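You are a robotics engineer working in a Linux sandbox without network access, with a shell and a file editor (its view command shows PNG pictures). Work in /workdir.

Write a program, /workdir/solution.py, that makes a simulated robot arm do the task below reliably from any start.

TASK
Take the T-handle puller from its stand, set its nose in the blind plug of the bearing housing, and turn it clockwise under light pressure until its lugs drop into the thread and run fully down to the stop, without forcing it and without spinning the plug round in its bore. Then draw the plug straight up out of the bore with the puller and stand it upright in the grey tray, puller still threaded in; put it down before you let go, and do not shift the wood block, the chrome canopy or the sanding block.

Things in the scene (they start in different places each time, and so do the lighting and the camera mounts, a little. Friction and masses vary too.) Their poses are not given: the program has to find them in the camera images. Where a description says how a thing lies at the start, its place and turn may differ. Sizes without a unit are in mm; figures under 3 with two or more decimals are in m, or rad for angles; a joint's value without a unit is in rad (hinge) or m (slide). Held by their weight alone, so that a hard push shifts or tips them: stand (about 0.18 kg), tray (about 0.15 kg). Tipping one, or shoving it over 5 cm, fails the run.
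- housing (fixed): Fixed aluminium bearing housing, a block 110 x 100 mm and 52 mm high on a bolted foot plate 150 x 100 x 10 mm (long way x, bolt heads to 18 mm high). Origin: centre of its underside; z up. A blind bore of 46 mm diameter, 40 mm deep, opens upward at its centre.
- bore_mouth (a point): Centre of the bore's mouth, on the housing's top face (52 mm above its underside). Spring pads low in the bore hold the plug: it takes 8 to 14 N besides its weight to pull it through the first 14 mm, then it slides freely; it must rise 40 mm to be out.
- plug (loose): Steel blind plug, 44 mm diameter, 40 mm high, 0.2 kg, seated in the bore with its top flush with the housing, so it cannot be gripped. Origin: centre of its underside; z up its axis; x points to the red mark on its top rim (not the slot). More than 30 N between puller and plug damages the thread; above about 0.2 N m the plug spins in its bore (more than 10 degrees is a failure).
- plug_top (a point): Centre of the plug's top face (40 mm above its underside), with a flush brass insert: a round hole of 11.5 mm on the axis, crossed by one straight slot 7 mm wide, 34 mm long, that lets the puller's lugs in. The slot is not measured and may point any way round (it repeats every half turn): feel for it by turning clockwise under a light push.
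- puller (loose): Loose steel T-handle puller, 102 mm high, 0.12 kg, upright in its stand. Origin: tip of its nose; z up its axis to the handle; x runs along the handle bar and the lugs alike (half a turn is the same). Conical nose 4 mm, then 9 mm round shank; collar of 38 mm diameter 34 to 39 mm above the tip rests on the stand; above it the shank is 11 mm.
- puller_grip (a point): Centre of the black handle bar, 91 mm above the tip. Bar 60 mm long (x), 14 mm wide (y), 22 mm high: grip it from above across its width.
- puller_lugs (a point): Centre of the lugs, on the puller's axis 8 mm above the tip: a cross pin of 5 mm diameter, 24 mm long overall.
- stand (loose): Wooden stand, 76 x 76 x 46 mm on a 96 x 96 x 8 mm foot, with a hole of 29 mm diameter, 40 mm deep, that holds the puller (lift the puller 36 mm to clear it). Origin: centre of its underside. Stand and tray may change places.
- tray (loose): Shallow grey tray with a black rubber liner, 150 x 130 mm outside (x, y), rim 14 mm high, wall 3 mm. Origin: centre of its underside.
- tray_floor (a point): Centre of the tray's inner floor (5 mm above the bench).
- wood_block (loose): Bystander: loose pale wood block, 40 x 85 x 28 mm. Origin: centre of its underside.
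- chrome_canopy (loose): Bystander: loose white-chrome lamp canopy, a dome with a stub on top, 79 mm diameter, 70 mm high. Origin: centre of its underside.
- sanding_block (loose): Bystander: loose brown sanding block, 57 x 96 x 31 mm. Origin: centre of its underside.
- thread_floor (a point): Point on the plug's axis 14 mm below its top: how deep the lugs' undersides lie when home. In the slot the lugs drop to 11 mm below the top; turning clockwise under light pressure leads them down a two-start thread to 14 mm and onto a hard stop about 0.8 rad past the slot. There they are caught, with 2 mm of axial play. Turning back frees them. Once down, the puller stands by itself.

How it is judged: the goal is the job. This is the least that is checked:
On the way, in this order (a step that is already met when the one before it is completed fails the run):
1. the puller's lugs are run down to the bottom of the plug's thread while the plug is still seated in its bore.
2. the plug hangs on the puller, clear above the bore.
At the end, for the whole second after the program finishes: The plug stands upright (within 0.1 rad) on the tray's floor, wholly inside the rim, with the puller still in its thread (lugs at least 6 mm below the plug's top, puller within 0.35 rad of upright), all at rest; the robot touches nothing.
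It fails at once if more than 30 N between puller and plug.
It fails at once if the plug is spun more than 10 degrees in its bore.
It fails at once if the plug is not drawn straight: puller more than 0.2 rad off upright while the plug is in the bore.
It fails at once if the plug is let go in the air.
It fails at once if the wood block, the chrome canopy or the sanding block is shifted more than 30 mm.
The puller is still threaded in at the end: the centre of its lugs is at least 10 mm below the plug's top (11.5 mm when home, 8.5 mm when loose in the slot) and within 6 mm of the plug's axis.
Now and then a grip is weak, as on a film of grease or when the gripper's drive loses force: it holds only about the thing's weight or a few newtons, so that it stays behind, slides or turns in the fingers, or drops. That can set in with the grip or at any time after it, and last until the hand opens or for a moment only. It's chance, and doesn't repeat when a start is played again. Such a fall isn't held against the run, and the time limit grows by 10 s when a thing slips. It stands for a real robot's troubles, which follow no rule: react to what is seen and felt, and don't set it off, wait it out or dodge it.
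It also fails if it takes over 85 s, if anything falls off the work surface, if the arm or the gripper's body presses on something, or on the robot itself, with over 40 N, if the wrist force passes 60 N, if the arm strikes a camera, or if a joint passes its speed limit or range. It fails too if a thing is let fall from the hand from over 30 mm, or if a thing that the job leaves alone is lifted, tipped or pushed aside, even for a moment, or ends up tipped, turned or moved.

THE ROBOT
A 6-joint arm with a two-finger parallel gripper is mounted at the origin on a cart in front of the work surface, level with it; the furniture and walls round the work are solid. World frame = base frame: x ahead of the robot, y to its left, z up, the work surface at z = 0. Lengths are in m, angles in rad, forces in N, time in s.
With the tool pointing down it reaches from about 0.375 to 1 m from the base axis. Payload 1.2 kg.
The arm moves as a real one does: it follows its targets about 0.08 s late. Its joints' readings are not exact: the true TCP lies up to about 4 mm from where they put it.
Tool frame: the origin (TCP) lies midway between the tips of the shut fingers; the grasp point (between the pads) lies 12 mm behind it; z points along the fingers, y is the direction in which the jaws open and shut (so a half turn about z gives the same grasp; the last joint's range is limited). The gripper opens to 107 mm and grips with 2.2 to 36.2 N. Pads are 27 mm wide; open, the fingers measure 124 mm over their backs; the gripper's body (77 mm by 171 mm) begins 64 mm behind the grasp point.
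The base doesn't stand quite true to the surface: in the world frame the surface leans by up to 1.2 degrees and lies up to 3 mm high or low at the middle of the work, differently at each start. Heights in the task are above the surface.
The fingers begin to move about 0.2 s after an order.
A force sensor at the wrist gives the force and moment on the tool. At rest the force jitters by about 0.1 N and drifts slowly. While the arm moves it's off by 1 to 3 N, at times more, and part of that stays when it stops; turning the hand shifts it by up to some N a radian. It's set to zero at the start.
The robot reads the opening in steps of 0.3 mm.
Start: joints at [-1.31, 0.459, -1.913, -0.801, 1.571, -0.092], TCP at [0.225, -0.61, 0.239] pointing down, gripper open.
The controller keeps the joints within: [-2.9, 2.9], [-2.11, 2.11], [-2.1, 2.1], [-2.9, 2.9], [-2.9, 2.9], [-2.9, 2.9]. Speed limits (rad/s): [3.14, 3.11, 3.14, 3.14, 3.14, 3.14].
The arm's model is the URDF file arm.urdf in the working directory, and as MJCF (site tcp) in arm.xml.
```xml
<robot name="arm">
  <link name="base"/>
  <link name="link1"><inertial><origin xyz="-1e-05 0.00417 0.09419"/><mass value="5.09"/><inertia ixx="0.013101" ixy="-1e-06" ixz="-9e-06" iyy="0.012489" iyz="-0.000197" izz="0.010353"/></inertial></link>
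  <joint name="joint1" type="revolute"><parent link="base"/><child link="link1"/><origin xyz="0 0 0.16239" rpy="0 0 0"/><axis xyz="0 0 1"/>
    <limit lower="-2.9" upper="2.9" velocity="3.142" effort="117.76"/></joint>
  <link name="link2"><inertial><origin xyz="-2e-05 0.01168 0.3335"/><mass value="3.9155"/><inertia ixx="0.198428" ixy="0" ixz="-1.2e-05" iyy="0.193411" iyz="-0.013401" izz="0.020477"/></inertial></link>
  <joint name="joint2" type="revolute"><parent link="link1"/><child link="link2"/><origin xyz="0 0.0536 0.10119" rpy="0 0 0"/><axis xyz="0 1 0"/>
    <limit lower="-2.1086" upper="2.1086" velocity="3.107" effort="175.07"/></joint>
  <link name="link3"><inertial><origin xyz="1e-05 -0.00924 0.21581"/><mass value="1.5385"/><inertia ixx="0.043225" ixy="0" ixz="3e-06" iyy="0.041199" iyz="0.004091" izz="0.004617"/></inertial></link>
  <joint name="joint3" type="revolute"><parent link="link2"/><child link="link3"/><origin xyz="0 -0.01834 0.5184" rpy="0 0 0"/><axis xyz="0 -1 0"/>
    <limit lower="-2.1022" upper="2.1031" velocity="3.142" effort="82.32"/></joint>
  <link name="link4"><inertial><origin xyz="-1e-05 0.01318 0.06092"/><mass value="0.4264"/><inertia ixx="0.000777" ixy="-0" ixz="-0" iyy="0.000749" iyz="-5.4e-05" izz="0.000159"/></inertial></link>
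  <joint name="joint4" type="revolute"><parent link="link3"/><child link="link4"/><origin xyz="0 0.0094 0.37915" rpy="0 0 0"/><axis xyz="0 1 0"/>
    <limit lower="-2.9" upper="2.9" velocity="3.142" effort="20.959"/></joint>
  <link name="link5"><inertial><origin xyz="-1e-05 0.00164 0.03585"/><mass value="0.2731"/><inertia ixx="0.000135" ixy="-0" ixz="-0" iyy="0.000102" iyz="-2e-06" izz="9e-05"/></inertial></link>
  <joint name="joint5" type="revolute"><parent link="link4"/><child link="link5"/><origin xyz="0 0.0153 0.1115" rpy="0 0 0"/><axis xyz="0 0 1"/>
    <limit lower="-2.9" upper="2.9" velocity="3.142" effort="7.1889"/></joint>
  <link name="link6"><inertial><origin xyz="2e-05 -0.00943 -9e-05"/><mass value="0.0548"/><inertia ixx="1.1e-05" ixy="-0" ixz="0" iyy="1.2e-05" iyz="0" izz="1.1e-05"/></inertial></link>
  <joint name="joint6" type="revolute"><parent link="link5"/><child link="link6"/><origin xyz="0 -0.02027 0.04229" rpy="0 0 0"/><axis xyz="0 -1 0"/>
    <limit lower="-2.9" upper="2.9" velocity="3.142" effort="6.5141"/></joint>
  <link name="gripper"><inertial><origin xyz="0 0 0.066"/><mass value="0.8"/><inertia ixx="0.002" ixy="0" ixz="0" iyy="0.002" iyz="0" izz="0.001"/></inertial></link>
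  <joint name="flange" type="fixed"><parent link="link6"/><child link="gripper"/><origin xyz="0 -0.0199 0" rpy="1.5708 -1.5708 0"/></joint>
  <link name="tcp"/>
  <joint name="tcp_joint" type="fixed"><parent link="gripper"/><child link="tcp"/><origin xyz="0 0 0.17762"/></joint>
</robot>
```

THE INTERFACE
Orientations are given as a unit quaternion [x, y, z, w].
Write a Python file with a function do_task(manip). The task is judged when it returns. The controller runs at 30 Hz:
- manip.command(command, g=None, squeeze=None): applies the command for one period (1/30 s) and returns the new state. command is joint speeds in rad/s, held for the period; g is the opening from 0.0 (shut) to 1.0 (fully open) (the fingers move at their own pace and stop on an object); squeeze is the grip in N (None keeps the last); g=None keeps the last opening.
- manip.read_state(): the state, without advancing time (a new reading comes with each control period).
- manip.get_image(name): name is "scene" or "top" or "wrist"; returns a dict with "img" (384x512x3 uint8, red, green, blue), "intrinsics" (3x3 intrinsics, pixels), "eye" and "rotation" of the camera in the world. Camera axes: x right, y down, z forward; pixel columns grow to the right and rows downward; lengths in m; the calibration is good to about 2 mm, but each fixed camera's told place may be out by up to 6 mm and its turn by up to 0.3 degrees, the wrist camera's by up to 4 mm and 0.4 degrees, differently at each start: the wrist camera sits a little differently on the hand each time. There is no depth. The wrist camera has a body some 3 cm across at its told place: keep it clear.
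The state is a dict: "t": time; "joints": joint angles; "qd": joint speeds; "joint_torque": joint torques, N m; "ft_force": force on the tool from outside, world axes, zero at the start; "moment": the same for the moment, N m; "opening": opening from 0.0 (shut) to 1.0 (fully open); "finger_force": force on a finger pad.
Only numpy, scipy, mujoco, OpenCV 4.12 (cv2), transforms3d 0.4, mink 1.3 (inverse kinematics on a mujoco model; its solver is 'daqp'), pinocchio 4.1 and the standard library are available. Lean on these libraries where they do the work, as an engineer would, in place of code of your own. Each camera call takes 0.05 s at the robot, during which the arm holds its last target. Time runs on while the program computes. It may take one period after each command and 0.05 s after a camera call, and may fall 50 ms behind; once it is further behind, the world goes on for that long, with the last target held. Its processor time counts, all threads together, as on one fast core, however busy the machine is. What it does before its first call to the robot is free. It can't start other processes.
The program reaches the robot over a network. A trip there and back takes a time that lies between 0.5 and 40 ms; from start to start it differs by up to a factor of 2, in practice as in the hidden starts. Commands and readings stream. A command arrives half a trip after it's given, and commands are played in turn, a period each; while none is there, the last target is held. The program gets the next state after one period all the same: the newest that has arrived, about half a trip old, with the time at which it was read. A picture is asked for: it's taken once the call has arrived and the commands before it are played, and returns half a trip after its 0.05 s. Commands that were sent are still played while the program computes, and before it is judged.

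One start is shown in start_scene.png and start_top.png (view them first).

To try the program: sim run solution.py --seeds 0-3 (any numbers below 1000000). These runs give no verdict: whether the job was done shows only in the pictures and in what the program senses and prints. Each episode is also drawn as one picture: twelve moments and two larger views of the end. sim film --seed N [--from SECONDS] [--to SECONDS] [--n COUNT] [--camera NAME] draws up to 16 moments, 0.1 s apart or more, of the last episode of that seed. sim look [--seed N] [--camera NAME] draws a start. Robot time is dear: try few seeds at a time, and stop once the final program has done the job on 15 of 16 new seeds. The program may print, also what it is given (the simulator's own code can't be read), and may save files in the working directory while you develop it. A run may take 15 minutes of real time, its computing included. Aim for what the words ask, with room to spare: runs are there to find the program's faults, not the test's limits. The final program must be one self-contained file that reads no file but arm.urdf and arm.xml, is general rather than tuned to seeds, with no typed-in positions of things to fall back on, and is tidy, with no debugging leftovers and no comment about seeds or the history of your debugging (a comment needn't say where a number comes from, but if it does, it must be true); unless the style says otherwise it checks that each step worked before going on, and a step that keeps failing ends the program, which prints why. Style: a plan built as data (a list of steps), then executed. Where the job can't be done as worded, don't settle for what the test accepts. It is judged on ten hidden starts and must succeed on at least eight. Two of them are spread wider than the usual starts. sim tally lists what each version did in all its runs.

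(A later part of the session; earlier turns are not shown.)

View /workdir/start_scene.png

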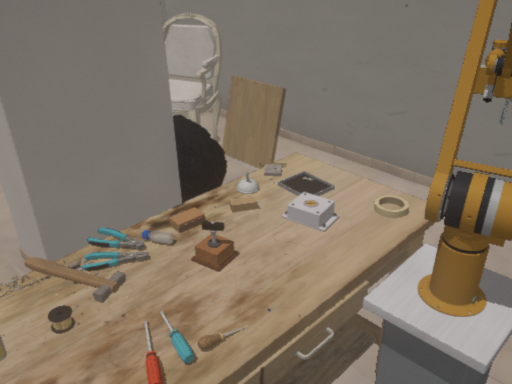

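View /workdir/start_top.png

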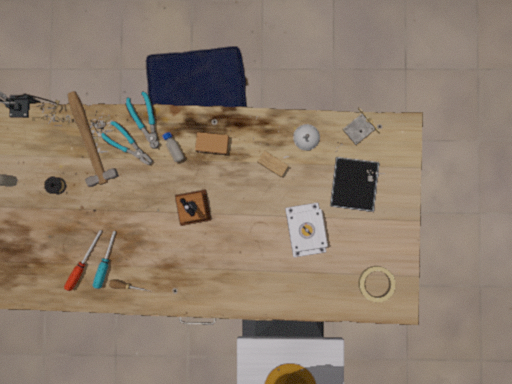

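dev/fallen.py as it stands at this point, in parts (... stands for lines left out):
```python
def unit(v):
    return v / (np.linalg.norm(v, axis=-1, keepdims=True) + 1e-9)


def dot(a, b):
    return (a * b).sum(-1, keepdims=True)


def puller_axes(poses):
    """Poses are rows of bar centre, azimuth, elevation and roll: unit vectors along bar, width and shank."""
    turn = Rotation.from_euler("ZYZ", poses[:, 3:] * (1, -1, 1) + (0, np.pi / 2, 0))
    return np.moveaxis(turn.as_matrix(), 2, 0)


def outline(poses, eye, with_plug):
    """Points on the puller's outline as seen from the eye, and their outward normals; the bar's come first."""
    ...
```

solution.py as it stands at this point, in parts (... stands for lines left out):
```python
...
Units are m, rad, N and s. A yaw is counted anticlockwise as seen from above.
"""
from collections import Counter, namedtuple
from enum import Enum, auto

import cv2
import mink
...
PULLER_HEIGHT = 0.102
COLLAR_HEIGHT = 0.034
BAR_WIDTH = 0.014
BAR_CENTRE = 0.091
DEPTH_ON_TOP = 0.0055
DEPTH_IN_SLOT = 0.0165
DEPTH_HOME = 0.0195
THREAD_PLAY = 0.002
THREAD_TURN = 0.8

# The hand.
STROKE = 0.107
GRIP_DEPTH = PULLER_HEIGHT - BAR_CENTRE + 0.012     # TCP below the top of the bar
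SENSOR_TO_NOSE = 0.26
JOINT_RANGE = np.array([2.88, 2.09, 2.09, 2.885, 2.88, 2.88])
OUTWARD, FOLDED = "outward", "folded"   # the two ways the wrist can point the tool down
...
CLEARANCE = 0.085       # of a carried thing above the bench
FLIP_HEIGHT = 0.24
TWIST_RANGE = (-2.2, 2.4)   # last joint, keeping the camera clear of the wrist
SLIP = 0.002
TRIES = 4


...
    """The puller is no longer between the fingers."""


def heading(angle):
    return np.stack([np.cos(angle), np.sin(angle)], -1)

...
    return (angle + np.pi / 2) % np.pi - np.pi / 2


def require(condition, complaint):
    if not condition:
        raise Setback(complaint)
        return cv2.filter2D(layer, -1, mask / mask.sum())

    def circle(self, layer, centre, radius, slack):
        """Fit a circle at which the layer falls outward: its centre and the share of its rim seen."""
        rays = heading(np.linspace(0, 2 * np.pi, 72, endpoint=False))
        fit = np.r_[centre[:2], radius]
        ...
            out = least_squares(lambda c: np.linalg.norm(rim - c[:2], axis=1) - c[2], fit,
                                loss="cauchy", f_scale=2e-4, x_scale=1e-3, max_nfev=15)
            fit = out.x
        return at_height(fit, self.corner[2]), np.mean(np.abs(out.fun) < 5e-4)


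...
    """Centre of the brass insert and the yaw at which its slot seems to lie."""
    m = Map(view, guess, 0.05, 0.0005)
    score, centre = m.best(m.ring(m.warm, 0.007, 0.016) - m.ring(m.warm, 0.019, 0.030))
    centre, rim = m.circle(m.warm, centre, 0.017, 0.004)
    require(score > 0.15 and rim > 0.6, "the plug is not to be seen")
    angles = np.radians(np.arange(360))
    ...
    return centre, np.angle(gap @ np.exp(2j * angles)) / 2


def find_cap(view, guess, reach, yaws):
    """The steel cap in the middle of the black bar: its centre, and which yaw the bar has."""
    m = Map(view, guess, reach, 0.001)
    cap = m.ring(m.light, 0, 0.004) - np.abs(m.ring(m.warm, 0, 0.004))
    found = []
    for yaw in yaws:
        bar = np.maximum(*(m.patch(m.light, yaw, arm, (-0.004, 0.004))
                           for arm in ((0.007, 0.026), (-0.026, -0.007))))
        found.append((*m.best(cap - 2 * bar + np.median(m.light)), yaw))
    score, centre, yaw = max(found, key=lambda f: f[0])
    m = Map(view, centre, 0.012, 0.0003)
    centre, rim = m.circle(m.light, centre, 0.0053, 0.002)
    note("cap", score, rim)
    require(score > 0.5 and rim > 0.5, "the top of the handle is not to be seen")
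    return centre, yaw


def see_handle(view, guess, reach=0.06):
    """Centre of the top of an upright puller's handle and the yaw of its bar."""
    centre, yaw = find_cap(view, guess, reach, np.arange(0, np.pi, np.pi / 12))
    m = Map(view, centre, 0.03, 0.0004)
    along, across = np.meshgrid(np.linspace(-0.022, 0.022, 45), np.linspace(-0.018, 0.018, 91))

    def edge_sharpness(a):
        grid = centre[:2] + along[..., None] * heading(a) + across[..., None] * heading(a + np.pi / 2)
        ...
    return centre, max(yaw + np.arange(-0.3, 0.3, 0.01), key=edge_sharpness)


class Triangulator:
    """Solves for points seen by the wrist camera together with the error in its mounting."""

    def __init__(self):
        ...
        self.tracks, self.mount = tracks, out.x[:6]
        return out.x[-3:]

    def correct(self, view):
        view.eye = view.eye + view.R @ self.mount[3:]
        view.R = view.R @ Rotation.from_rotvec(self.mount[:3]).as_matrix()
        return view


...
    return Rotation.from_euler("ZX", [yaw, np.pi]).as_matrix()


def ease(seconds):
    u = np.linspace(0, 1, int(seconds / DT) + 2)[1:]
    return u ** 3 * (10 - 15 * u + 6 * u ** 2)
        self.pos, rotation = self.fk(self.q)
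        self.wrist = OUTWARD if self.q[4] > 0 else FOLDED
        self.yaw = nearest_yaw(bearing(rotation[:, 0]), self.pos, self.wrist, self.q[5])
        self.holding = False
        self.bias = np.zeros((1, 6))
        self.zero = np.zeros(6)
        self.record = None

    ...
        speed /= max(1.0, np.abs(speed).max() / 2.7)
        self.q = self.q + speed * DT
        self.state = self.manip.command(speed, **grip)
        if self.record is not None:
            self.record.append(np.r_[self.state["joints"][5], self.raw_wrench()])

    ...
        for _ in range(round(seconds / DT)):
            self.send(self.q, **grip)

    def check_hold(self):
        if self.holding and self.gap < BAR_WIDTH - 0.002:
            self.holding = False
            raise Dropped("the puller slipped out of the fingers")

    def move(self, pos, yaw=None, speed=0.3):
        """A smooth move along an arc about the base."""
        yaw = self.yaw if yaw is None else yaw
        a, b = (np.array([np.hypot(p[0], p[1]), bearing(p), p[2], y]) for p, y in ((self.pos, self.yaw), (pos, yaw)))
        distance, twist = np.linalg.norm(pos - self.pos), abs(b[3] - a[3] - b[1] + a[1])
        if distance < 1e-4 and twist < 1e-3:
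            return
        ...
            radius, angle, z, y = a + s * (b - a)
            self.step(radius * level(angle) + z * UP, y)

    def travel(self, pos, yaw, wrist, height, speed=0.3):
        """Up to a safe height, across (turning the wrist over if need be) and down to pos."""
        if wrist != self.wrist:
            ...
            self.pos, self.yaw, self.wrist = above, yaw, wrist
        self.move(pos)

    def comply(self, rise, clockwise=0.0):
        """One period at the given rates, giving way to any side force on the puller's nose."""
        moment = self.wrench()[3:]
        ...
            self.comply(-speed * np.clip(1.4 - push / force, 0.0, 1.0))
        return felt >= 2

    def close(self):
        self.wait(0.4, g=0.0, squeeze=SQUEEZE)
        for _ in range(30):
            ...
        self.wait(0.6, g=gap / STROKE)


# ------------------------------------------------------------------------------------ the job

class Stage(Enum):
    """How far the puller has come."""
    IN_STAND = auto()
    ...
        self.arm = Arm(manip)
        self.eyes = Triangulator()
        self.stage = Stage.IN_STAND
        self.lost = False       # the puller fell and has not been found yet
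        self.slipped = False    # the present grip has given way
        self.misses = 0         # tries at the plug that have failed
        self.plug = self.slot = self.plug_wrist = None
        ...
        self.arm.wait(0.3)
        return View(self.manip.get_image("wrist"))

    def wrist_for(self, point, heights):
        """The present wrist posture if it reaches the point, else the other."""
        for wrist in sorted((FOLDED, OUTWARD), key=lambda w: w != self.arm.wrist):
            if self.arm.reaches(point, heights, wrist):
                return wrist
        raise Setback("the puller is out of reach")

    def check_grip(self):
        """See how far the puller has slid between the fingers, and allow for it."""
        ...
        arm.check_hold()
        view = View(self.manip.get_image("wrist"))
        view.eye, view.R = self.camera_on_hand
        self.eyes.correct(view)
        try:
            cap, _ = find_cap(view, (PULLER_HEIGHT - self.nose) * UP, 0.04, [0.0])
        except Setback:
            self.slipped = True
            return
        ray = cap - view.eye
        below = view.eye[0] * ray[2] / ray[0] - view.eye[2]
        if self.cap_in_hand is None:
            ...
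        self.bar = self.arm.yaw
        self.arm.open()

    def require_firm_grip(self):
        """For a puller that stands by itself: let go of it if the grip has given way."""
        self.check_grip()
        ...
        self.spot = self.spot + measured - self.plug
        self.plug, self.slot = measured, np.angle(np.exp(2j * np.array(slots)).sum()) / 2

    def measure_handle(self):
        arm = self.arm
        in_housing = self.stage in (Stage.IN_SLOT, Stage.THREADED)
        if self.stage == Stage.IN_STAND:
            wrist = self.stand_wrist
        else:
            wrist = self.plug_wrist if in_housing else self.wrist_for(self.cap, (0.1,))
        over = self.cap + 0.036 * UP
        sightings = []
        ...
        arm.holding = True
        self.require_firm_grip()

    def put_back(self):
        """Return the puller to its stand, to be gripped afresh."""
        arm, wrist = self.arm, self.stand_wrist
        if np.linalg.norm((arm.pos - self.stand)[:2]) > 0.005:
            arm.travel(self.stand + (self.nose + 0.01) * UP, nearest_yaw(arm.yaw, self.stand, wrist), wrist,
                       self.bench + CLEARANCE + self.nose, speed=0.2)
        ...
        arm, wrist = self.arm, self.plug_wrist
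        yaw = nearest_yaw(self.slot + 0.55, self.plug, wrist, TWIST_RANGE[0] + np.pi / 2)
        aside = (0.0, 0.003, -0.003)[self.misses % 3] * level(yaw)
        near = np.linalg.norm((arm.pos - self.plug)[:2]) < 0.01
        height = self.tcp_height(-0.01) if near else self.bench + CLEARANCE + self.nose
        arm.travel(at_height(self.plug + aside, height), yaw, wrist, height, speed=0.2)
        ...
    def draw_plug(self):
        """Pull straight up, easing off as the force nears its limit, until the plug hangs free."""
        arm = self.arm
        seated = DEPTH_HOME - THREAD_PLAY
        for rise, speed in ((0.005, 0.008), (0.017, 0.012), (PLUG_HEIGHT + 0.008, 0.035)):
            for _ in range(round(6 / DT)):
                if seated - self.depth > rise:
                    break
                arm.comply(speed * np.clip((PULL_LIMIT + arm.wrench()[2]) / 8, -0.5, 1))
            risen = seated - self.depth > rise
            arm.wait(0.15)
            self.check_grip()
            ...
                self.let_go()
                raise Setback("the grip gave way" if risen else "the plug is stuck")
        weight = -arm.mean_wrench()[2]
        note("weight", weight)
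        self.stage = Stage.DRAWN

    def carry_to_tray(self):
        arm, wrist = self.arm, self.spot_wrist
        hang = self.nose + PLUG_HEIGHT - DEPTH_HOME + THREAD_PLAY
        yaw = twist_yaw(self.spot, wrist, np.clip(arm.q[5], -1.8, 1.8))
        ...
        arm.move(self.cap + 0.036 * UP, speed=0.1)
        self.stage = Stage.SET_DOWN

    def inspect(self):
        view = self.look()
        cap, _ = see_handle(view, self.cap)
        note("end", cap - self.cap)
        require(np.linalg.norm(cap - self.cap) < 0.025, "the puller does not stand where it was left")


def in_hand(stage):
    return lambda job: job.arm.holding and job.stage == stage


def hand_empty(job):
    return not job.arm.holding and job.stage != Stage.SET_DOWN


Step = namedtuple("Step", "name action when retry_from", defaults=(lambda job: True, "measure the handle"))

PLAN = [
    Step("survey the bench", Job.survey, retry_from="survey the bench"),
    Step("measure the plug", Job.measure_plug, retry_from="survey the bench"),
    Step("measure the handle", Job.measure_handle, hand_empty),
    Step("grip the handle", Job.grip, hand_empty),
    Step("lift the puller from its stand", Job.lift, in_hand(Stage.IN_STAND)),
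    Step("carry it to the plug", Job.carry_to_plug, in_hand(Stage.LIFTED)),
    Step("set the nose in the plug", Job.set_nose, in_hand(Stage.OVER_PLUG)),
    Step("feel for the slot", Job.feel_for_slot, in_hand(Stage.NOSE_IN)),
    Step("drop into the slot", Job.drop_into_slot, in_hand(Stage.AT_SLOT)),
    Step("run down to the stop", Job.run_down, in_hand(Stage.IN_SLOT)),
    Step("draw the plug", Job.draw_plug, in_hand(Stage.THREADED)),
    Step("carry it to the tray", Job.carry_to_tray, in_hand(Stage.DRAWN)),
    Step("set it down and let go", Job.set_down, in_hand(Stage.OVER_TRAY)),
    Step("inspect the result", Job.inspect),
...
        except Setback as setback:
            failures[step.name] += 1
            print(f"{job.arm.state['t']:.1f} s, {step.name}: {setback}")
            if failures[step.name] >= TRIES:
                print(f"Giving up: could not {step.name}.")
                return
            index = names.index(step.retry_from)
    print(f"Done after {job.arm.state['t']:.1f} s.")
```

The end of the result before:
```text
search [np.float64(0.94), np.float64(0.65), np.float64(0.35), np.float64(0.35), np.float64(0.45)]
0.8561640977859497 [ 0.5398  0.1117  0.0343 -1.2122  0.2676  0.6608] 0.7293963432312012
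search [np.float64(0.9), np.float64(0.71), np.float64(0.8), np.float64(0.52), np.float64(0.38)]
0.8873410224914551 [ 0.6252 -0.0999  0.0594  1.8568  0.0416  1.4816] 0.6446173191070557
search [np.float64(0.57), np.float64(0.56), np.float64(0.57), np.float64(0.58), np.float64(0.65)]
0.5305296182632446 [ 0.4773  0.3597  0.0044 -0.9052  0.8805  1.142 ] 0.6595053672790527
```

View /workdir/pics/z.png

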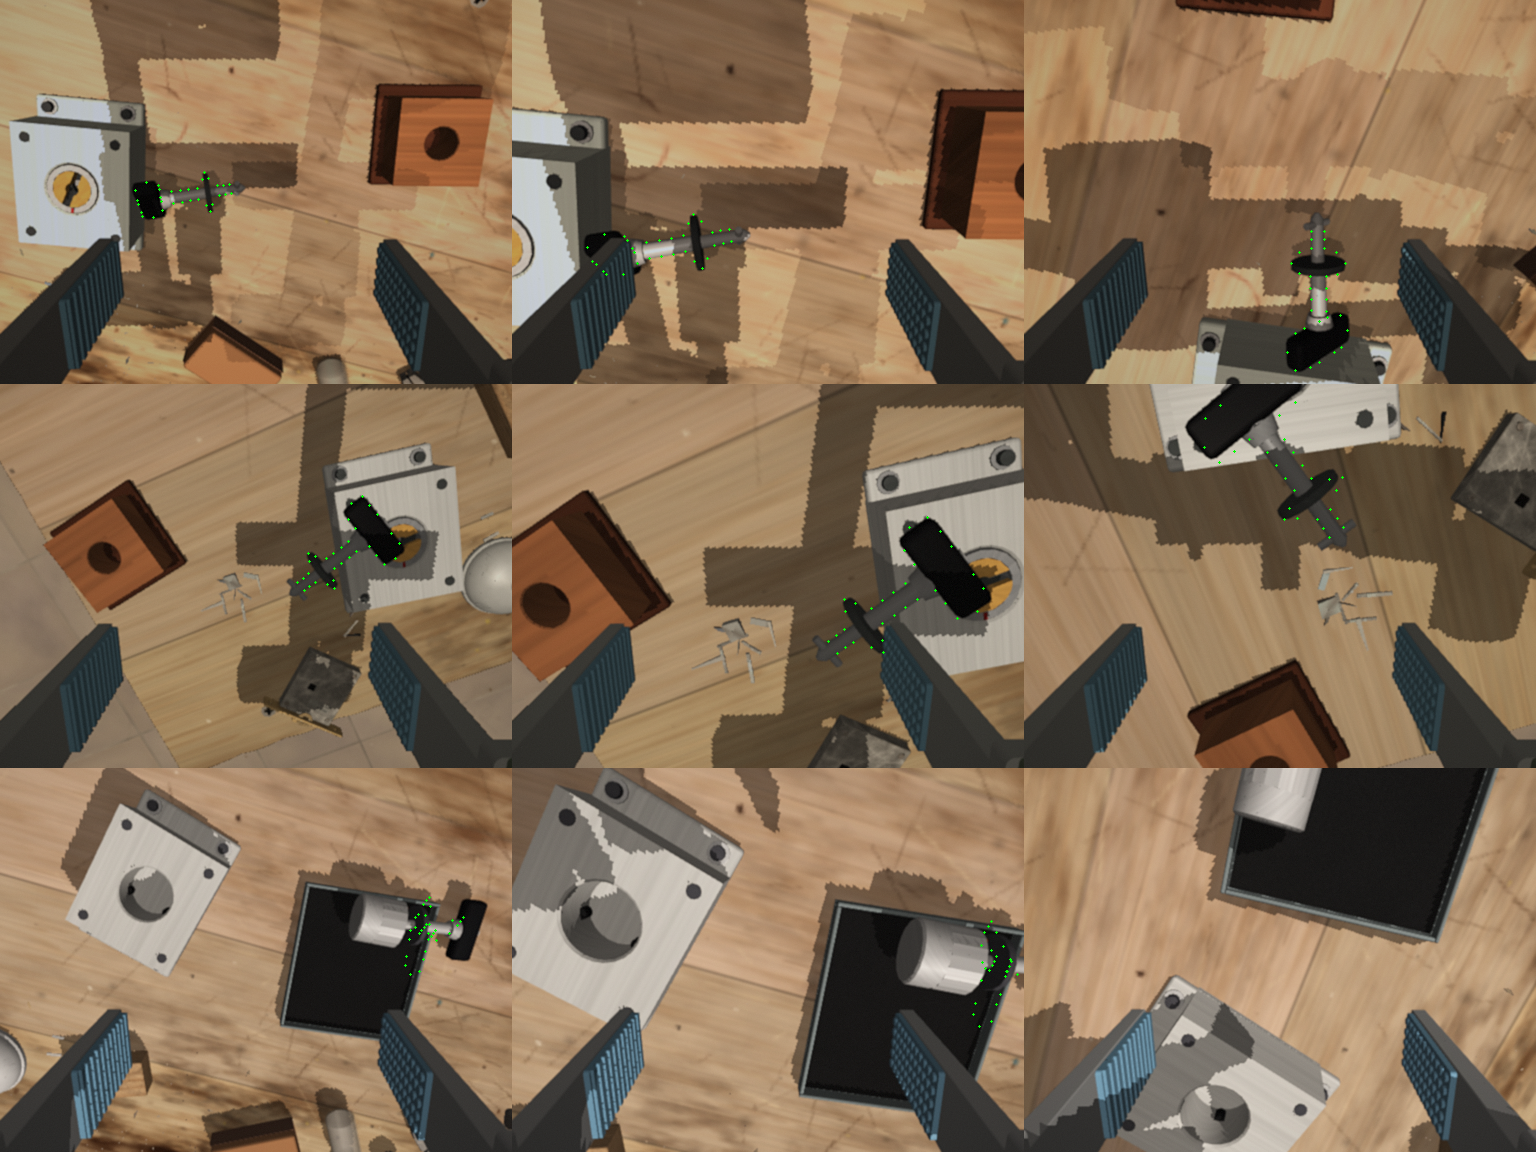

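```bash
cd /workdir; python3 - <<'E'
s=open('solution.py').read()
def rep(a,b):
    global s
    assert s.count(a)==1,a
    s=s.replace(a,b)
def between(a,b,new):
    global s
    i=s.index(a); j=s.index(b,i); s=s[:i]+new+s[j:]

rep('''def require(condition''','''def unit(v):
    return v / (np.linalg.norm(v, axis=-1, keepdims=True) + 1e-9)


def dot(a, b):
    return (a * b).sum(-1, keepdims=True)


def apart(a, b):
    """Level distance between two points."""
    return np.hypot(a[0] - b[0], a[1] - b[1])


def require(condition''')
rep("BAR_CENTRE = 0.091\n","BAR_CENTRE = 0.091\nSHANK_CENTRE = 0.058\nSHANK_WIDTH = 0.011\nLUG_CENTRE = 0.008\n")
rep("SLIP = 0.002\n","SHANK_SLANT = 0.2       # of the hand towards the handle, when it holds the shank\nSLIP = 0.002\n")

# stricter cap finder
between("def find_cap(","def see_handle(",'''def find_cap(view, guess, reach, yaws):
    """The round steel cap in the middle of the black bar: its centre, and which yaw the bar has."""
    m = Map(view, guess, reach, 0.001)
    cap = m.ring(m.light, 0, 0.004)
    plain = np.abs(m.ring(m.warm, 0, 0.004)) + 2 * np.sqrt(np.maximum(m.ring(m.light ** 2, 0, 0.004) - cap ** 2, 0))
    bars = np.array([np.maximum(*(m.patch(m.light, yaw, arm, (-0.004, 0.004))
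                                  for arm in ((0.007, 0.026), (-0.026, -0.007)))) for yaw in yaws])
    score = cap - bars.min(0) - plain / 2
    for _ in range(6):
        row, col = np.unravel_index(score.argmax(), score.shape)
        if score[row, col] < 0.25:
            break
        spot = m.corner + m.res * np.array([col, row, 0])
        close = Map(view, spot, 0.012, 0.0003)
        centre, radius, rim = close.circle(close.light, spot, 0.0053, 0.002)
        note("cap", score[row, col], radius, rim)
        if rim > 0.6 and 0.004 < radius < 0.0068:
            return centre, yaws[bars[:, row, col].argmin()]
        score[max(row - 5, 0):row + 6, max(col - 5, 0):col + 6] = 0
    raise Setback("the top of the handle is not to be seen")


''')
rep("its centre and the share of its rim seen","centre, radius and share of the rim seen")
rep("return at_height(fit, self.corner[2]), np.mean","return at_height(fit, self.corner[2]), fit[2], np.mean")
rep("centre, rim = m.circle(m.warm","centre, _, rim = m.circle(m.warm")

rep("class Triangulator:",'''# A pose of the puller is six numbers: the centre of its bar, then a rotation vector.

def puller_axes(poses):
    """Unit vectors along the bar, across it, and up the shank."""
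    return np.moveaxis(Rotation.from_rotvec(poses[..., 3:]).as_matrix(), -1, 0)


def puller_point(pose, height):
    """The point on the puller's axis at this height above its tip."""
    return pose[:3] + (height - BAR_CENTRE) * puller_axes(pose)[2]


def outline(poses, eye, with_plug):
    """Points on the puller's outline as seen from the eye, with outward normals; the first 12 are the bar's."""
    centre, axes = poses[:, :3], puller_axes(poses)
    ray, axis = unit(centre - eye), axes[2]
    half = (0.029, 0.006, 0.010)
    points, normals = [], []
    for i, stations in enumerate(((-0.02, -0.01, 0.01, 0.02), (0.0,), (0.0,))):
        normal = unit(np.cross(axes[i], ray))
        edge = sum(half[j] * np.sign(dot(normal, axes[j])) * axes[j] for j in range(3) if j != i)
        for sign in (-1, 1):
            points += [centre + s * axes[i] + sign * edge for s in stations]
            normals += [sign * normal] * len(stations)
    side = unit(np.cross(axis, ray))
    ahead = np.cross(ray, side)
    collar = COLLAR_HEIGHT + 0.0025
    rods = [(z, SHANK_WIDTH / 2) for z in (0.046, 0.054, 0.062, 0.070)] + [(collar, 0.019)]
    rods += [(z, 0.022) for z in (0.0, 0.007, 0.014)] if with_plug else [(z, 0.0045) for z in (0.014, 0.02, 0.026)]
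    face = 0.0025 * np.abs(dot(axis, ahead)) + 0.014 * np.abs(dot(axis, ray))
    for sign in (-1, 1):
        points += [centre + (z - BAR_CENTRE) * axis + sign * r * side for z, r in rods]
        points += [centre + (collar - BAR_CENTRE) * axis + s * side + sign * face * ahead for s in (-0.013, 0.013)]
        normals += [sign * side] * len(rods) + [sign * ahead] * 2
    return np.stack(points, 1), np.stack(normals, 1)


def outline_scorer(views, with_plug, width):
    """Rates poses from 0 to 1: a dark bar and colourless steel, unlike what lies a width outside them."""
    tones = []
    for view in views:
        r, g, b = cv2.split(np.log(cv2.GaussianBlur(view.img, (0, 0), 400 * width) + 12))
        light = (r + g + b) / 3
        tones.append(cv2.merge([light - np.percentile(light[::4, ::4], 70), r - b]))

    def score(poses):
        total = 0
        for view, tone in zip(views, tones):
            points, normals = outline(poses, view.eye, with_plug)
            pixels = (view.project(points + s * width * normals).astype(np.float32) for s in (-1, 1))
            inner, outer = (cv2.remap(tone, p, None, cv2.INTER_LINEAR) for p in pixels)
            step = outer - inner
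            bar = np.tanh(2.5 * step[:, :12, 0]) * np.clip(-inner[:, :12, 0], 0, 1)
            steel = np.tanh(2.5 * np.hypot(step[:, 12:, 0], 2 * step[:, 12:, 1]))
            steel *= np.clip(1.5 - 3.5 * inner[:, 12:, 1], 0, 1)
            total += 0.4 * bar.mean(1) + 0.6 * steel.mean(1)
        return total / len(views)

    return score


def evolve(score, starts, generations):
    bounds = np.column_stack([starts.min(0) - 0.02, starts.max(0) + 0.02])
    out = differential_evolution(lambda x: -score(x.T), bounds, init=starts, maxiter=generations, tol=0,
                                 mutation=(0.4, 0.8), recombination=0.9, polish=False,
                                 vectorized=True, updating="deferred", seed=0)
    return -out.fun, out.x


def sharpen_pose(views, pose, with_plug):
    scatter = np.random.default_rng(0).normal(size=(80, 6)) * (0.003, 0.003, 0.005, 0.15, 0.15, 0.15)
    scatter[0] = 0
    return evolve(outline_scorer(views, with_plug, 0.0015), pose + scatter, 50)


def search_pose(views, near, with_plug):
    """The pose of a puller lying anyhow near a point on the bench: dark spots are tried as its bar."""
    res = 0.004
    levels = [[Map(view, near + z * UP, 0.18, res) for view in views] for z in np.arange(0.005, 0.18, 0.012)]
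    dark = np.array([np.min([m.ring(m.light, 0.028, 0.04) - m.ring(m.light, 0, 0.008) for m in maps], 0)
                     for maps in levels])
    score, rng, fits = outline_scorer(views, with_plug, 0.0035), np.random.default_rng(0), []
    for _ in range(7):
        k, row, col = np.unravel_index(dark.argmax(), dark.shape)
        dark[:, max(row - 6, 0):row + 7, max(col - 6, 0):col + 7] = -np.inf
        spot = levels[k][0].corner + res * np.array([col, row, 0])
        towards, tilt, roll = rng.uniform((-np.pi, 0, -np.pi / 2), (np.pi, 2.1, np.pi / 2), (4000, 3)).T
        turns = Rotation.from_euler("ZYZ", np.column_stack([towards, tilt, roll - towards]))
        poses = np.column_stack([rng.normal(spot, (0.007, 0.007, 0.012), (4000, 3)), turns.as_rotvec()])
        fits.append(evolve(score, poses[np.argsort(-score(poses))[:50]], 30))
    note("search", np.array([f[0] for f in fits]))
    return max(fits, key=lambda f: f[0])[1]


def lugs_below(views, cap, bar):
    """Where the lugs are under the cap of a puller that stands in its plug, leaning sideways or not."""
    leans = np.arange(-0.3, 0.3, 0.01)
    turns = Rotation.from_euler("ZX", np.column_stack([np.full_like(leans, bar), leans]))
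    poses = np.column_stack([cap + turns.apply((BAR_CENTRE - PULLER_HEIGHT) * UP), turns.as_rotvec()])
    return puller_point(poses[outline_scorer(views, True, 0.002)(poses).argmax()], LUG_CENTRE)


class Triangulator:''')

rep('''def ease(seconds):''','''def shank_rotation(axis, side):
    """Tool coming at the shank from the side, a little from the handle's end, its camera towards the handle."""
    x = np.cos(SHANK_SLANT) * axis - np.sin(SHANK_SLANT) * side
    z = -np.sin(SHANK_SLANT) * axis - np.cos(SHANK_SLANT) * side
    return np.column_stack([x, np.cross(z, x), z])


def ease(seconds):''')
rep("        self.holding = False\n        self.bias","        self.holding = False\n        self.fell_at = None\n        self.bias")
rep('''        if self.record is not None:''','''        if self.holding and self.gap < BAR_WIDTH - 0.002 and self.fell_at is None:
            self.fell_at = self.tcp
        if self.record is not None:''')
between("    def check_hold(self):","    def move(",'''    def check_hold(self):
        if self.holding and self.fell_at is not None:
            raise Dropped("the puller slipped out of the fingers")

    def swing(self, q):
        start = self.q
        for s in ease(max(np.abs(q - start).max() / 1.25, 0.8)):
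            self.send(start + s * (q - start))

''')
between("    def travel(","    def comply(",'''    def point_down(self, pos, yaw, wrist):
        """Swing, joint by joint, from any raised posture to one with the tool pointing down."""
        self.swing(self.posture(pos, yaw, wrist))
        self.pos, self.yaw, self.wrist = pos, yaw, wrist

    def travel(self, pos, yaw, wrist, height, speed=0.3):
        """Up to a safe height, across (turning the wrist over if need be) and down to pos."""
        if wrist != self.wrist:
            height = max(height, FLIP_HEIGHT)
        above = at_height(pos, max(height, pos[2]))
        self.move(at_height(self.pos, max(height, self.pos[2])))
        self.check_hold()
        if wrist == self.wrist:
            self.move(above, yaw, speed)
        else:
            self.point_down(above, yaw, wrist)
        self.check_hold()
        self.move(pos)

    def clear_of_itself(self, q):
        """Whether the camera and the gripper's body keep away from the forearm."""
        pos, rotation = self.fk(q)
        hand = pos + np.array([[0.08, 0, -0.158], [0, 0.06, -0.125], [0, -0.06, -0.125], [0, 0, -0.03]]) @ rotation.T
        elbow, wrist = (self.config.data.body(name).xpos for name in ("link3", "link4"))
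        forearm = np.linspace(elbow, wrist, 20) + 0.04 * level(q[0] - np.pi / 2)
        return np.linalg.norm(hand[:, None] - forearm, axis=2).min() > 0.065

    def slanted_posture(self, path, rotation, slack):
        """The nearest posture for path[0] that can be swung to safely and can then follow the path."""
        options = []
        for pitch, roll, twist in product((-0.8, 0.9, 2.4), (-2.0, -0.6, 0.6, 2.0), (-1.5, 1.5)):
            chain = [np.array([bearing(path[0]), 0.7, -1.6, pitch, roll, twist])]
            for pos in path:
                chain.append(self.ik(pos, rotation, chain[-1], rounds=8 if len(chain) == 1 else 4))
                reached, turned = self.fk(chain[-1])
                if (np.linalg.norm(reached - pos) > 0.002 or not self.clear_of_itself(chain[-1])
                        or Rotation.from_matrix(turned.T @ rotation).magnitude() > slack):
                    break
            else:
                way = np.linspace(self.q, chain[1], 12)
                if all(self.fk(q)[0][2] > 0.17 and self.clear_of_itself(q) for q in way):
                    options.append(chain[1])
        return min(options, key=lambda q: np.abs(q - self.q).max(), default=None)

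    def glide(self, pos, rotation, speed, touch=np.inf):
        """A straight move with a slanted tool; stops and returns True when it feels the touch force."""
        start = self.fk(self.q)[0]
        distance = np.linalg.norm(pos - start)
        for s in ease(max(distance / speed, 2 * np.sqrt(distance))):
            self.send(self.ik(start + s * (pos - start), rotation, self.q))
            if self.wrench()[2] > touch:
                return True
        return False

''')
between("    def close(self):","# ------------------------------------------------------------------------------------ the job",'''    def jaws(self, gap, speed):
        """Move the fingers at a gentle speed and wait until they have stopped."""
        for g in np.linspace(self.gap, gap, int(abs(gap - self.gap) / speed / DT) + 2):
            self.wait(DT, g=np.clip(g / STROKE, 0, 1), squeeze=SQUEEZE)
        self.wait(0.2)
        for _ in range(20):
            before = self.gap
            self.wait(0.1)
            if abs(before - self.gap) < 0.0005:
                break

    def close(self):
        self.jaws(0.0, 0.1)

    def open(self, gap=OPEN_GAP):
        self.holding = False
        self.jaws(gap, 0.08)


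''')
rep("STROKE = 0.107\n","STROKE = 0.107\nOPEN_GAP = 0.075        # leaves room for a puller that leans in its thread\n")
rep("from enum import Enum, auto\n","from enum import IntEnum, auto\nfrom itertools import product\n")
rep("class Stage(Enum)","class Stage(IntEnum)")
rep('''        self.lost = False       # the puller fell and has not been found yet
''','''        self.lost = False       # the puller is not where it was thought to be
        self.fallen = None      # its pose, if it was found lying
        self.searches = 0
''')
rep('''        except Setback:
            self.slipped = True
            return
''','''        except Setback:
            self.slipped |= self.cap_in_hand is not None or self.weak_grip()
            return
''')
between("    def measure_handle(self):","    def put_back(",'''    def find_puller(self):
        """Look about the place where the puller was last known to be, and decide how to go on."""
        arm, with_plug = self.arm, self.stage >= Stage.DRAWN
        arm.open(STROKE)
        near = at_height(self.cap, self.bench)
        wrist = self.wrist_for(near, ())
        yaw = twist_yaw(near, wrist, (0.0, 1.5, -1.5)[self.searches % 3])
        self.searches += 1

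        def stereo(point, height, yaw, base):
            views = []
            for side in (-0.5, 0.5):
                place = at_height(point + side * base * level(yaw + np.pi / 2), height)
                arm.travel(place, yaw, wrist, height)
                views.append(self.eyes.correct(self.look()))
            return views

        views = stereo(near + 0.03 * level(yaw), self.bench + 0.27, yaw, 0.11)
        pose = search_pose(views, near, with_plug)
        shank = puller_point(pose, SHANK_CENTRE)
        yaw = nearest_yaw(bearing(puller_axes(pose)[2]), shank, wrist)
        views += stereo(shank - 0.04 * level(yaw), max(pose[2] + 0.07, self.bench + 0.15), yaw, 0.08)
        fit, pose = sharpen_pose(views, pose, with_plug)
        along, _, axis = puller_axes(pose)
        note("pose", fit, pose[:3], axis, along)
        require(fit > 0.45, "the puller is not to be seen")
        tip = puller_point(pose, 0.0)
        self.lost, self.cap, self.bar = False, puller_point(pose, PULLER_HEIGHT), bearing(along)
        in_bore = apart(tip, self.plug) < 0.01 and tip[2] < self.plug[2] + 0.012
        if axis[2] < np.cos(0.35):
            self.fallen = pose
        elif self.stage >= Stage.THREADED:
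            self.stage = Stage.THREADED if in_bore else Stage.DRAWN
        elif in_bore:
            self.stage = Stage.IN_SLOT if tip[2] < self.plug[2] - 0.012 else Stage.LIFTED
        elif apart(tip, self.stand) < 0.02:
            self.stage = Stage.IN_STAND
        else:
            self.fallen = pose

    def stand_up(self):
        """Pick a fallen puller up by its shank and stand it in its stand or, with the plug on, in the tray."""
        arm, pose, with_plug = self.arm, self.fallen, self.stage >= Stage.DRAWN
        self.fallen, self.lost = None, True
        arm.move(at_height(arm.pos, self.bench + 0.26))
        try:
            tip, lugs = self.take_shank(pose)
            seat = self.spot + (PLUG_HEIGHT - DEPTH_HOME) * UP if with_plug else self.stand - COLLAR_HEIGHT * UP
            self.cap, self.bar = seat + PULLER_HEIGHT * UP, None
            self.seat_by_shank(seat, tip, lugs, with_plug)
        finally:
            arm.open(STROKE)
            pos, rotation = arm.fk(arm.q)
            arm.glide(pos - 0.05 * rotation[:, 2], rotation, 0.1)
            arm.glide(at_height(arm.fk(arm.q)[0], self.bench + 0.26), rotation, 0.2)
            above = at_height(self.cap, self.bench + 0.26)
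            wrist = self.wrist_for(above, (0.1,))
            arm.point_down(above, twist_yaw(above, wrist, -0.8), wrist)
        self.lost, self.stage = False, Stage.DRAWN if with_plug else Stage.IN_STAND

    def take_shank(self, pose):
        """Lift the puller by its shank; returns its tip and the line of its lugs in the tool's frame."""
        arm = self.arm
        along, _, axis = puller_axes(pose)
        rotation = shank_rotation(axis, unit(UP - axis[2] * axis))
        grasp = puller_point(pose, SHANK_CENTRE) + 0.006 * rotation[:, 2]
        path = [at_height(grasp, self.bench + 0.26), grasp - 0.045 * rotation[:, 2], grasp]
        posture = arm.slanted_posture(path, rotation, slack=0.2)
        require(posture is not None, "the fallen puller is out of reach")
        arm.wait(DT, g=0.032 / STROKE)
        arm.swing(posture)
        arm.glide(path[1], rotation, 0.2)
        arm.wait(0.3)
        arm.tare()
        arm.glide(grasp, rotation, 0.03, touch=4.0)
        arm.close()
        pos, held = arm.fk(arm.state["joints"])
        note("shank", arm.gap, pos - grasp, arm.wrench())
        require(0.008 < arm.gap < 0.018 and not arm.state["finger_force"] < SQUEEZE / 2, "no grip on the shank")
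        arm.glide(grasp + 0.03 * UP, rotation, 0.06)
        arm.glide(path[0], rotation, 0.2)
        require(arm.gap > 0.008, "the shank slipped out of the fingers")
        shank = held.T @ (puller_point(pose, SHANK_CENTRE) - pos) * (1, 0, 1)
        return shank - SHANK_CENTRE * rotation.T @ axis, rotation.T @ along

    def seat_by_shank(self, seat, tip, lugs, with_plug):
        """Turn the puller upright, the hand on the side away from the housing, and lower its tip to the seat."""
        arm = self.arm
        away = bearing(seat) + np.sign(bearing(seat) - bearing(self.plug)) * np.pi / 2
        for off in (0.4, -0.4, 0.0, 0.8, -0.8):
            rotation = shank_rotation(UP, level(away + off))
            place = seat - rotation @ tip
            path = [at_height(place, self.bench + 0.26), place + 0.1 * UP, place]
            posture = arm.slanted_posture(path, rotation, slack=0.02)
            if posture is not None:
                break
        else:
            raise GiveUp("there is no posture in which to stand the puller up")
        arm.swing(posture)
        require(arm.gap > 0.008, "the shank slipped out of the fingers")
        hover = (0.012 if with_plug else COLLAR_HEIGHT + 0.004) * UP
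        for shift in (0.0, 0.004, -0.004, 0.008, -0.008):
            target = place + shift * at_height(rotation @ lugs, 0.0)
            arm.glide(target + hover, rotation, 0.15)
            arm.wait(0.3)
            arm.tare()
            for drop in np.arange(0, hover[2] + 0.012, 0.012 * DT):
                arm.send(arm.ik(target + hover - drop * UP, rotation, arm.q))
                if arm.wrench()[2] > (4.0 if with_plug else 2.5):
                    break
            note("seat", shift, arm.tcp - place, arm.wrench())
            if arm.tcp[2] < place[2] + 0.015:
                return
            arm.glide(arm.tcp + 0.005 * UP, rotation, 0.05)
        raise Setback("the puller would not go into its stand")

    def measure_handle(self):
        """Triangulate the top of the standing puller, ending with the jaws square to its bar."""
        arm = self.arm
        on_plug = Stage.IN_STAND < self.stage < Stage.DRAWN
        if self.stage == Stage.IN_STAND:
            wrist = self.stand_wrist
        else:
            wrist = self.plug_wrist if on_plug else self.wrist_for(self.cap, (0.1,))
        over = self.cap + 0.036 * UP
        self.lost = True
        sightings = []
        if self.bar is None:
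            arm.travel(over, twist_yaw(over, wrist, -0.8), wrist, 0.16)
            view = self.look()
            self.cap, self.bar = see_handle(view, self.cap)
            sightings.append((view, self.cap))
            over = at_height(self.cap, over[2])
        yaw = nearest_yaw(self.bar, over, wrist, -0.3)
        for back in (0.06, 0.0):
            arm.travel(over - back * level(yaw), yaw, wrist, over[2])
            view = self.look()
            centre, bar = see_handle(view, self.cap)
            sightings.append((view, centre))
        self.cap, self.bar = self.eyes.locate(sightings), yaw + half_turn(bar - yaw)
        self.lost = False
        above_lugs = PULLER_HEIGHT - LUG_CENTRE
        if self.stage == Stage.IN_STAND:
            self.stand = self.cap - (PULLER_HEIGHT - COLLAR_HEIGHT) * UP
        elif on_plug:
            lean = np.arcsin(min(apart(self.cap, self.plug) / above_lugs, 0.4))
            self.cap = at_height(self.plug, self.cap[2] + above_lugs * (1 - np.cos(lean)))
        else:
            lugs = lugs_below([self.eyes.correct(view) for view, _ in sightings[-2:]], self.cap, self.bar)
            note("lugs", lugs - self.cap)
            self.cap = lugs + above_lugs * UP

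    def grip(self):
        arm = self.arm
        arm.wait(DT, g=(0.04 if self.stage == Stage.IN_STAND else OPEN_GAP) / STROKE)
        arm.move(at_height(self.cap, arm.pos[2]), self.bar)
        arm.move(self.cap - GRIP_DEPTH * UP, speed=0.07)
        arm.wait(0.2)
        arm.tare()
        arm.close()
        self.nose = arm.tcp[2] - (self.cap[2] - PULLER_HEIGHT)
        self.cap_in_hand, self.slipped = None, False
        if abs(arm.gap - BAR_WIDTH) > 0.002:
            arm.open()
            raise Setback("the fingers did not close on the bar")
        arm.holding, arm.fell_at = True, None
        self.require_firm_grip()

    def tighten(self):
        """A fall may have loosened the thread: turn until the stop is felt or the plug turns along."""
        arm = self.arm
        end = arm.yaw - THREAD_TURN - 0.1
        for _ in range(round(4 / DT)):
            if arm.yaw < end or arm.wrench()[5] > 0.6 * STOP_TORQUE:
                break
            arm.press(0.3)
        note("tightened", end - arm.yaw, arm.wrench())
        self.require_firm_grip()
        self.loosened = False

''')
rep("        self.searches = 0\n","        self.searches = 0\n        self.loosened = False   # the puller has fallen with the plug on\n")
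rep('''        tip = puller_point(pose, 0.0)
''','''        tip, self.loosened = puller_point(pose, 0.0), with_plug
''')
rep('''        """Solves for points''' if False else '''    def correct(self, view):
        view.eye = view.eye + view.R @ self.mount[3:]
''','''    def correct(self, view):
        view = copy(view)
        view.eye = view.eye + view.R @ self.mount[3:]
''')
rep("        self.eyes.correct(view)\n        try:\n            cap, _ = find_cap(view,","        view = self.eyes.correct(view)\n        try:\n            cap, _ = find_cap(view,")
rep("from enum import","from copy import copy\nfrom enum import")
rep('''def heading(angle):''','''class GiveUp(Exception):
    """There is no way on."""


def heading(angle):''')
rep("if np.linalg.norm((arm.pos - self.stand)[:2]) > 0.005:","if apart(arm.pos, self.stand) > 0.005:")
rep("near = np.linalg.norm((arm.pos - self.plug)[:2]) < 0.01","near = apart(arm.pos, self.plug) < 0.01")
rep('''    def wrist_for(self, point, heights):
        """The present wrist posture if it reaches the point, else the other."""
        for wrist in sorted((FOLDED, OUTWARD), key=lambda w: w != self.arm.wrist):
            if self.arm.reaches(point, heights, wrist):
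                return wrist
        raise Setback("the puller is out of reach")
''','''    def wrist_for(self, point):
        """The present wrist posture if it reaches down to a handle at the point, else the other."""
        if self.arm.reaches(point, (0.1,), self.arm.wrist):
            return self.arm.wrist
        return FOLDED if self.arm.wrist == OUTWARD else OUTWARD
''')
s=s.replace("self.wrist_for(near, ())","self.wrist_for(near)").replace("self.wrist_for(above, (0.1,))","self.wrist_for(above)").replace("self.wrist_for(self.cap, (0.1,))","self.wrist_for(self.cap)")
rep('''    def require_firm_grip(self):''','''    def note_drop(self):
        """The fingers are empty. From within its stand or the plug the puller just slides back."""
        arm = self.arm
        self.bar = arm.yaw
        if self.stage == Stage.IN_STAND:
            self.cap = self.stand + (PULLER_HEIGHT - COLLAR_HEIGHT) * UP
        elif self.stage in (Stage.IN_SLOT, Stage.THREADED):
            self.cap = self.plug + (PULLER_HEIGHT - DEPTH_HOME + 0.007) * UP
        else:
            onward = at_height(arm.pos - arm.fell_at, 0.0)
            self.cap, self.lost = arm.fell_at + unit(onward) * min(np.linalg.norm(onward), 0.05), True
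        arm.open()

    def require_firm_grip(self):''')
rep('''        note("weight", weight)
''','''        note("weight", weight)
        if weight < 1.0 and hardest < 5.0:
            self.stage = Stage.LIFTED
            raise Setback("the puller came out without the plug")
''')
rep('''        seated = DEPTH_HOME - THREAD_PLAY
''','''        seated, hardest = DEPTH_HOME - THREAD_PLAY, 0.0
''')
rep('''                arm.comply(speed * np.clip((PULL_LIMIT + arm.wrench()[2]) / 8, -0.5, 1))
''','''                pull = -arm.wrench()[2]
                hardest = max(hardest, pull)
                arm.comply(speed * np.clip((PULL_LIMIT - pull) / 8, -0.5, 1))
''')
between("    def inspect(self):","def in_hand(",'''    def inspect(self):
        """The handle must come to rest over the plug, leaning no more than the thread allows."""
        self.stage, self.lost = Stage.DRAWN, True
        last = None
        for _ in range(6):
            cap, _ = see_handle(self.eyes.correct(self.look()), self.cap, reach=0.04)
            if last is not None and apart(cap, last) < 0.0005:
                break
            last = cap
        note("end", cap - self.cap, _)
        require(apart(cap, self.cap) < 0.028, "the puller does not stand where it was left")
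        self.stage, self.lost = Stage.SET_DOWN, False


''')
between("def hand_empty(job):","    Step(\"lift the",'''def hand_empty(job):
    return not job.arm.holding


Step = namedtuple("Step", "name action when retry_from", defaults=(lambda job: True, "find the fallen puller"))

PLAN = [
    Step("survey the bench", Job.survey, retry_from="survey the bench"),
    Step("measure the plug", Job.measure_plug, retry_from="measure the plug"),
    Step("find the fallen puller", Job.find_puller, lambda job: job.lost),
    Step("stand the puller up", Job.stand_up, lambda job: job.fallen is not None),
    Step("measure the handle", Job.measure_handle, hand_empty),
    Step("grip the handle", Job.grip, hand_empty),
''')
rep('''    Step("carry it to the tray"''','''    Step("tighten the thread after a fall", Job.tighten, lambda job: job.loosened),
    Step("carry it to the tray"''')
rep('''            if failures[step.name] >= TRIES:
                print(f"Giving up: could not {step.name}.")
                return
''','''            if isinstance(setback, GiveUp) or failures[step.name] >= TRIES:
                print(f"Giving up: could not {step.name}.")
                return
            if isinstance(setback, Dropped):
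                job.note_drop()
''')
rep("class GiveUp(Exception)","class GiveUp(Setback)")
open('solution.py','w').write(s)
E
cat > dev/t5.py <<'E'
exec(open('solution.py').read())
import pickle,time,glob
note=lambda *a:None
np.set_printoptions(precision=2,suppress=True,linewidth=150)
class M:
    def read_state(s): return dict(joints=[-1.31, 0.459, -1.913, -0.801, 1.571, -0.092])
a=Arm(M())
for P in ([.45,.3,0],[.47,-.2,0],[.65,.27,0],[.63,-.26,0],[.55,.18,0],[.42,-.15,0]):
    P=np.array(P); sg=np.sign(P[1]); mid=P*[1,.5,1]; w=FOLDED if np.hypot(*mid[:2])<.69 else OUTWARD
    for az in (0,1.57,3.14,-1.57,-2.5):
        a.q=a.posture(at_height(mid,.26),twist_yaw(mid,w,0),w)
        ax=level(az)*.98-.19*UP; R=shank_rotation(ax,unit(UP-ax[2]*ax)); g=at_height(mid,.01)
        t=time.time();q=a.slanted_posture([at_height(g,.26),g-.045*R[:,2],g],R,.2);t=time.time()-t
        r=''
        if q is not None:
            a.q=q
            for off in (.4,-.4,0,.8,-.8):
                R=shank_rotation(UP,level(bearing(P)+sg*1.57+off)); g=at_height(P,.07)
                q2=a.slanted_posture([at_height(g,.26),g+.1*UP,g],R,.02)
                if q2 is not None: break
            r=(off,q2)
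        print(P,az,round(t,2),q,r)
E
OMP_NUM_THREADS=1 python3 dev/t5.py
```

```text
[0.45 0.3  0.  ] 0 0.09 [ 0.18  0.8  -1.36  2.88 -1.61 -2.88] (0.4, array([ 0.87,  0.75, -1.58,  1.86, -0.23, -2.09]))
[0.45 0.3  0.  ] 1.57 0.06 [ 0.36  0.72 -1.45  2.69 -1.21  1.96] (0.4, array([ 0.87,  0.75, -1.58,  1.86, -0.23, -2.09]))
[0.45 0.3  0.  ] 3.14 0.03 [ 0.24  0.44 -1.73  2.16 -1.48  0.22] (0.4, array([ 0.87,  0.75, -1.58,  1.86, -0.23, -2.09]))
[0.45 0.3  0.  ] -1.57 0.03 [ 0.02  0.62 -1.59  2.5  -1.96 -1.56] (0.4, array([ 0.87,  0.75, -1.58,  1.86, -0.23, -2.09]))
[0.45 0.3  0.  ] -2.5 0.03 [ 0.1   0.45 -1.73  2.19 -1.77 -0.5 ] (0.4, array([ 0.87,  0.75, -1.58,  1.86, -0.23, -2.09]))
[ 0.47 -0.2   0.  ] 0 0.04 [-0.29  0.8  -1.34  2.88 -1.46  2.87] (-0.4, array([-0.96,  0.98, -1.73,  2.67, -2.88,  0.89]))
[ 0.47 -0.2   0.  ] 1.57 0.03 [-0.16  0.63 -1.53  2.48 -1.18  1.4 ] (-0.4, array([-0.96,  0.98, -1.73,  2.67, -2.88,  0.89]))
[ 0.47 -0.2   0.  ] 3.14 0.04 [-0.4   0.45 -1.72  2.18 -1.72 -0.37] (-0.4, array([-0.96,  0.98, -1.73,  2.67, -2.88,  0.89]))
[ 0.47 -0.2   0.  ] -1.57 0.03 [-0.49  0.72 -1.47  2.71 -1.91 -2.1 ] (-0.4, array([-0.96,  0.98, -1.73,  2.67, -2.88,  0.89]))
[ 0.47 -0.2   0.  ] -2.5 0.03 [-0.5   0.54 -1.64  2.35 -1.92 -1.11] (-0.4, array([-0.96,  0.98, -1.73,  2.67, -2.88,  0.89]))
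[0.65 0.27 0.  ] 0 0.03 [ 0.1   0.55 -1.54 -0.12  1.61  0.09] (0.4, array([ 0.61,  0.96, -1.89, -2.01,  0.27,  0.82]))
[0.65 0.27 0.  ] 1.57 0.04 [ 0.24  0.99 -0.78  2.88 -1.19  1.77] (0.4, array([ 0.61,  0.94, -1.07,  1.97, -0.27, -2.33]))
[0.65 0.27 0.  ] 3.14 0.04 [ 0.13  0.77 -1.11  2.44 -1.52  0.12] (0.4, array([ 0.61,  0.94, -1.07,  1.97, -0.27, -2.33]))
[0.65 0.27 0.  ] -1.57 0.05 [-0.01  0.98 -0.83  2.88 -1.96 -1.58] (0.4, array([ 0.61,  0.94, -1.07,  1.97, -0.27, -2.33]))
[0.65 0.27 0.  ] -2.5 0.04 [ 0.04  0.8  -1.08  2.51 -1.79 -0.56] (0.4, array([ 0.61,  0.94, -1.07,  1.97, -0.27, -2.33]))
[ 0.63 -0.26  0.  ] 0 0.04 [-0.26  0.51 -1.6  -0.17  1.47 -0.24] (0.4, array([-0.72,  1.39, -0.74, -2.42, -2.39,  0.22]))
[ 0.63 -0.26  0.  ] 1.57 0.04 [-0.17  0.93 -0.9   2.81 -1.19  1.39] (0, array([-0.78,  0.7 , -1.5 ,  0.45,  2.71, -2.69]))
[ 0.63 -0.26  0.  ] 3.14 0.04 [-0.34  0.73 -1.19  2.42 -1.7  -0.31] (0.4, array([-0.72,  1.39, -0.74, -2.42, -2.39,  0.22]))
[ 0.63 -0.26  0.  ] -1.57 0.04 [-0.42  0.95 -0.9   2.88 -1.94 -1.97] (0, array([-0.78,  0.7 , -1.5 ,  0.45,  2.71, -2.69]))
[ 0.63 -0.26  0.  ] -2.5 0.04 [-0.41  0.82 -1.08  2.61 -1.91 -1.02] (0.4, array([-0.72,  1.39, -0.74, -2.42, -2.39,  0.22]))
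[0.55 0.18 0.  ] 0 0.03 [ 0.05  0.38 -1.83 -0.25  1.59  0.04] (0.4, array([ 0.58,  0.79, -1.48,  1.87, -0.24, -2.17]))
[0.55 0.18 0.  ] 1.57 0.04 [ 0.2   0.84 -1.18  2.78 -1.19  1.79] (0.4, array([ 0.58,  0.79, -1.48,  1.87, -0.24, -2.17]))
[0.55 0.18 0.  ] 3.14 0.03 [ 0.06  0.57 -1.49  2.26 -1.55  0.06] (0.4, array([ 0.58,  0.79, -1.48,  1.87, -0.24, -2.17]))
[0.55 0.18 0.  ] -1.57 0.04 [-0.1   0.78 -1.27  2.7  -1.96 -1.68] (0.4, array([ 0.58,  0.79, -1.48,  1.87, -0.24, -2.17]))
[0.55 0.18 0.  ] -2.5 0.03 [-0.04  0.6  -1.47  2.33 -1.81 -0.64] (0.4, array([ 0.58,  0.79, -1.48,  1.87, -0.24, -2.17]))
[ 0.42 -0.15  0.  ] 0 0.03 [-0.27  0.75 -1.5   2.84 -1.47  2.88] (-0.4, array([-0.99,  0.97, -1.96,  2.65, -2.83,  0.68]))
[ 0.42 -0.15  0.  ] 1.57 0.03 [-0.12  0.55 -1.69  2.42 -1.18  1.44] (-0.4, array([-0.99,  0.97, -1.96,  2.65, -2.83,  0.68]))
[ 0.42 -0.15  0.  ] 3.14 0.03 [-0.39  0.36 -1.87  2.12 -1.72 -0.36] (-0.4, array([-0.99,  0.97, -1.96,  2.65, -2.83,  0.68]))
[ 0.42 -0.15  0.  ] -1.57 0.03 [-0.49  0.64 -1.65  2.62 -1.91 -2.1 ] (-0.4, array([-0.99,  0.97, -1.96,  2.65, -2.83,  0.68]))
[ 0.42 -0.15  0.  ] -2.5 0.03 [-0.5   0.46 -1.8   2.28 -1.92 -1.11] (-0.4, array([-0.99,  0.97, -1.96,  2.65, -2.83,  0.68]))
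```

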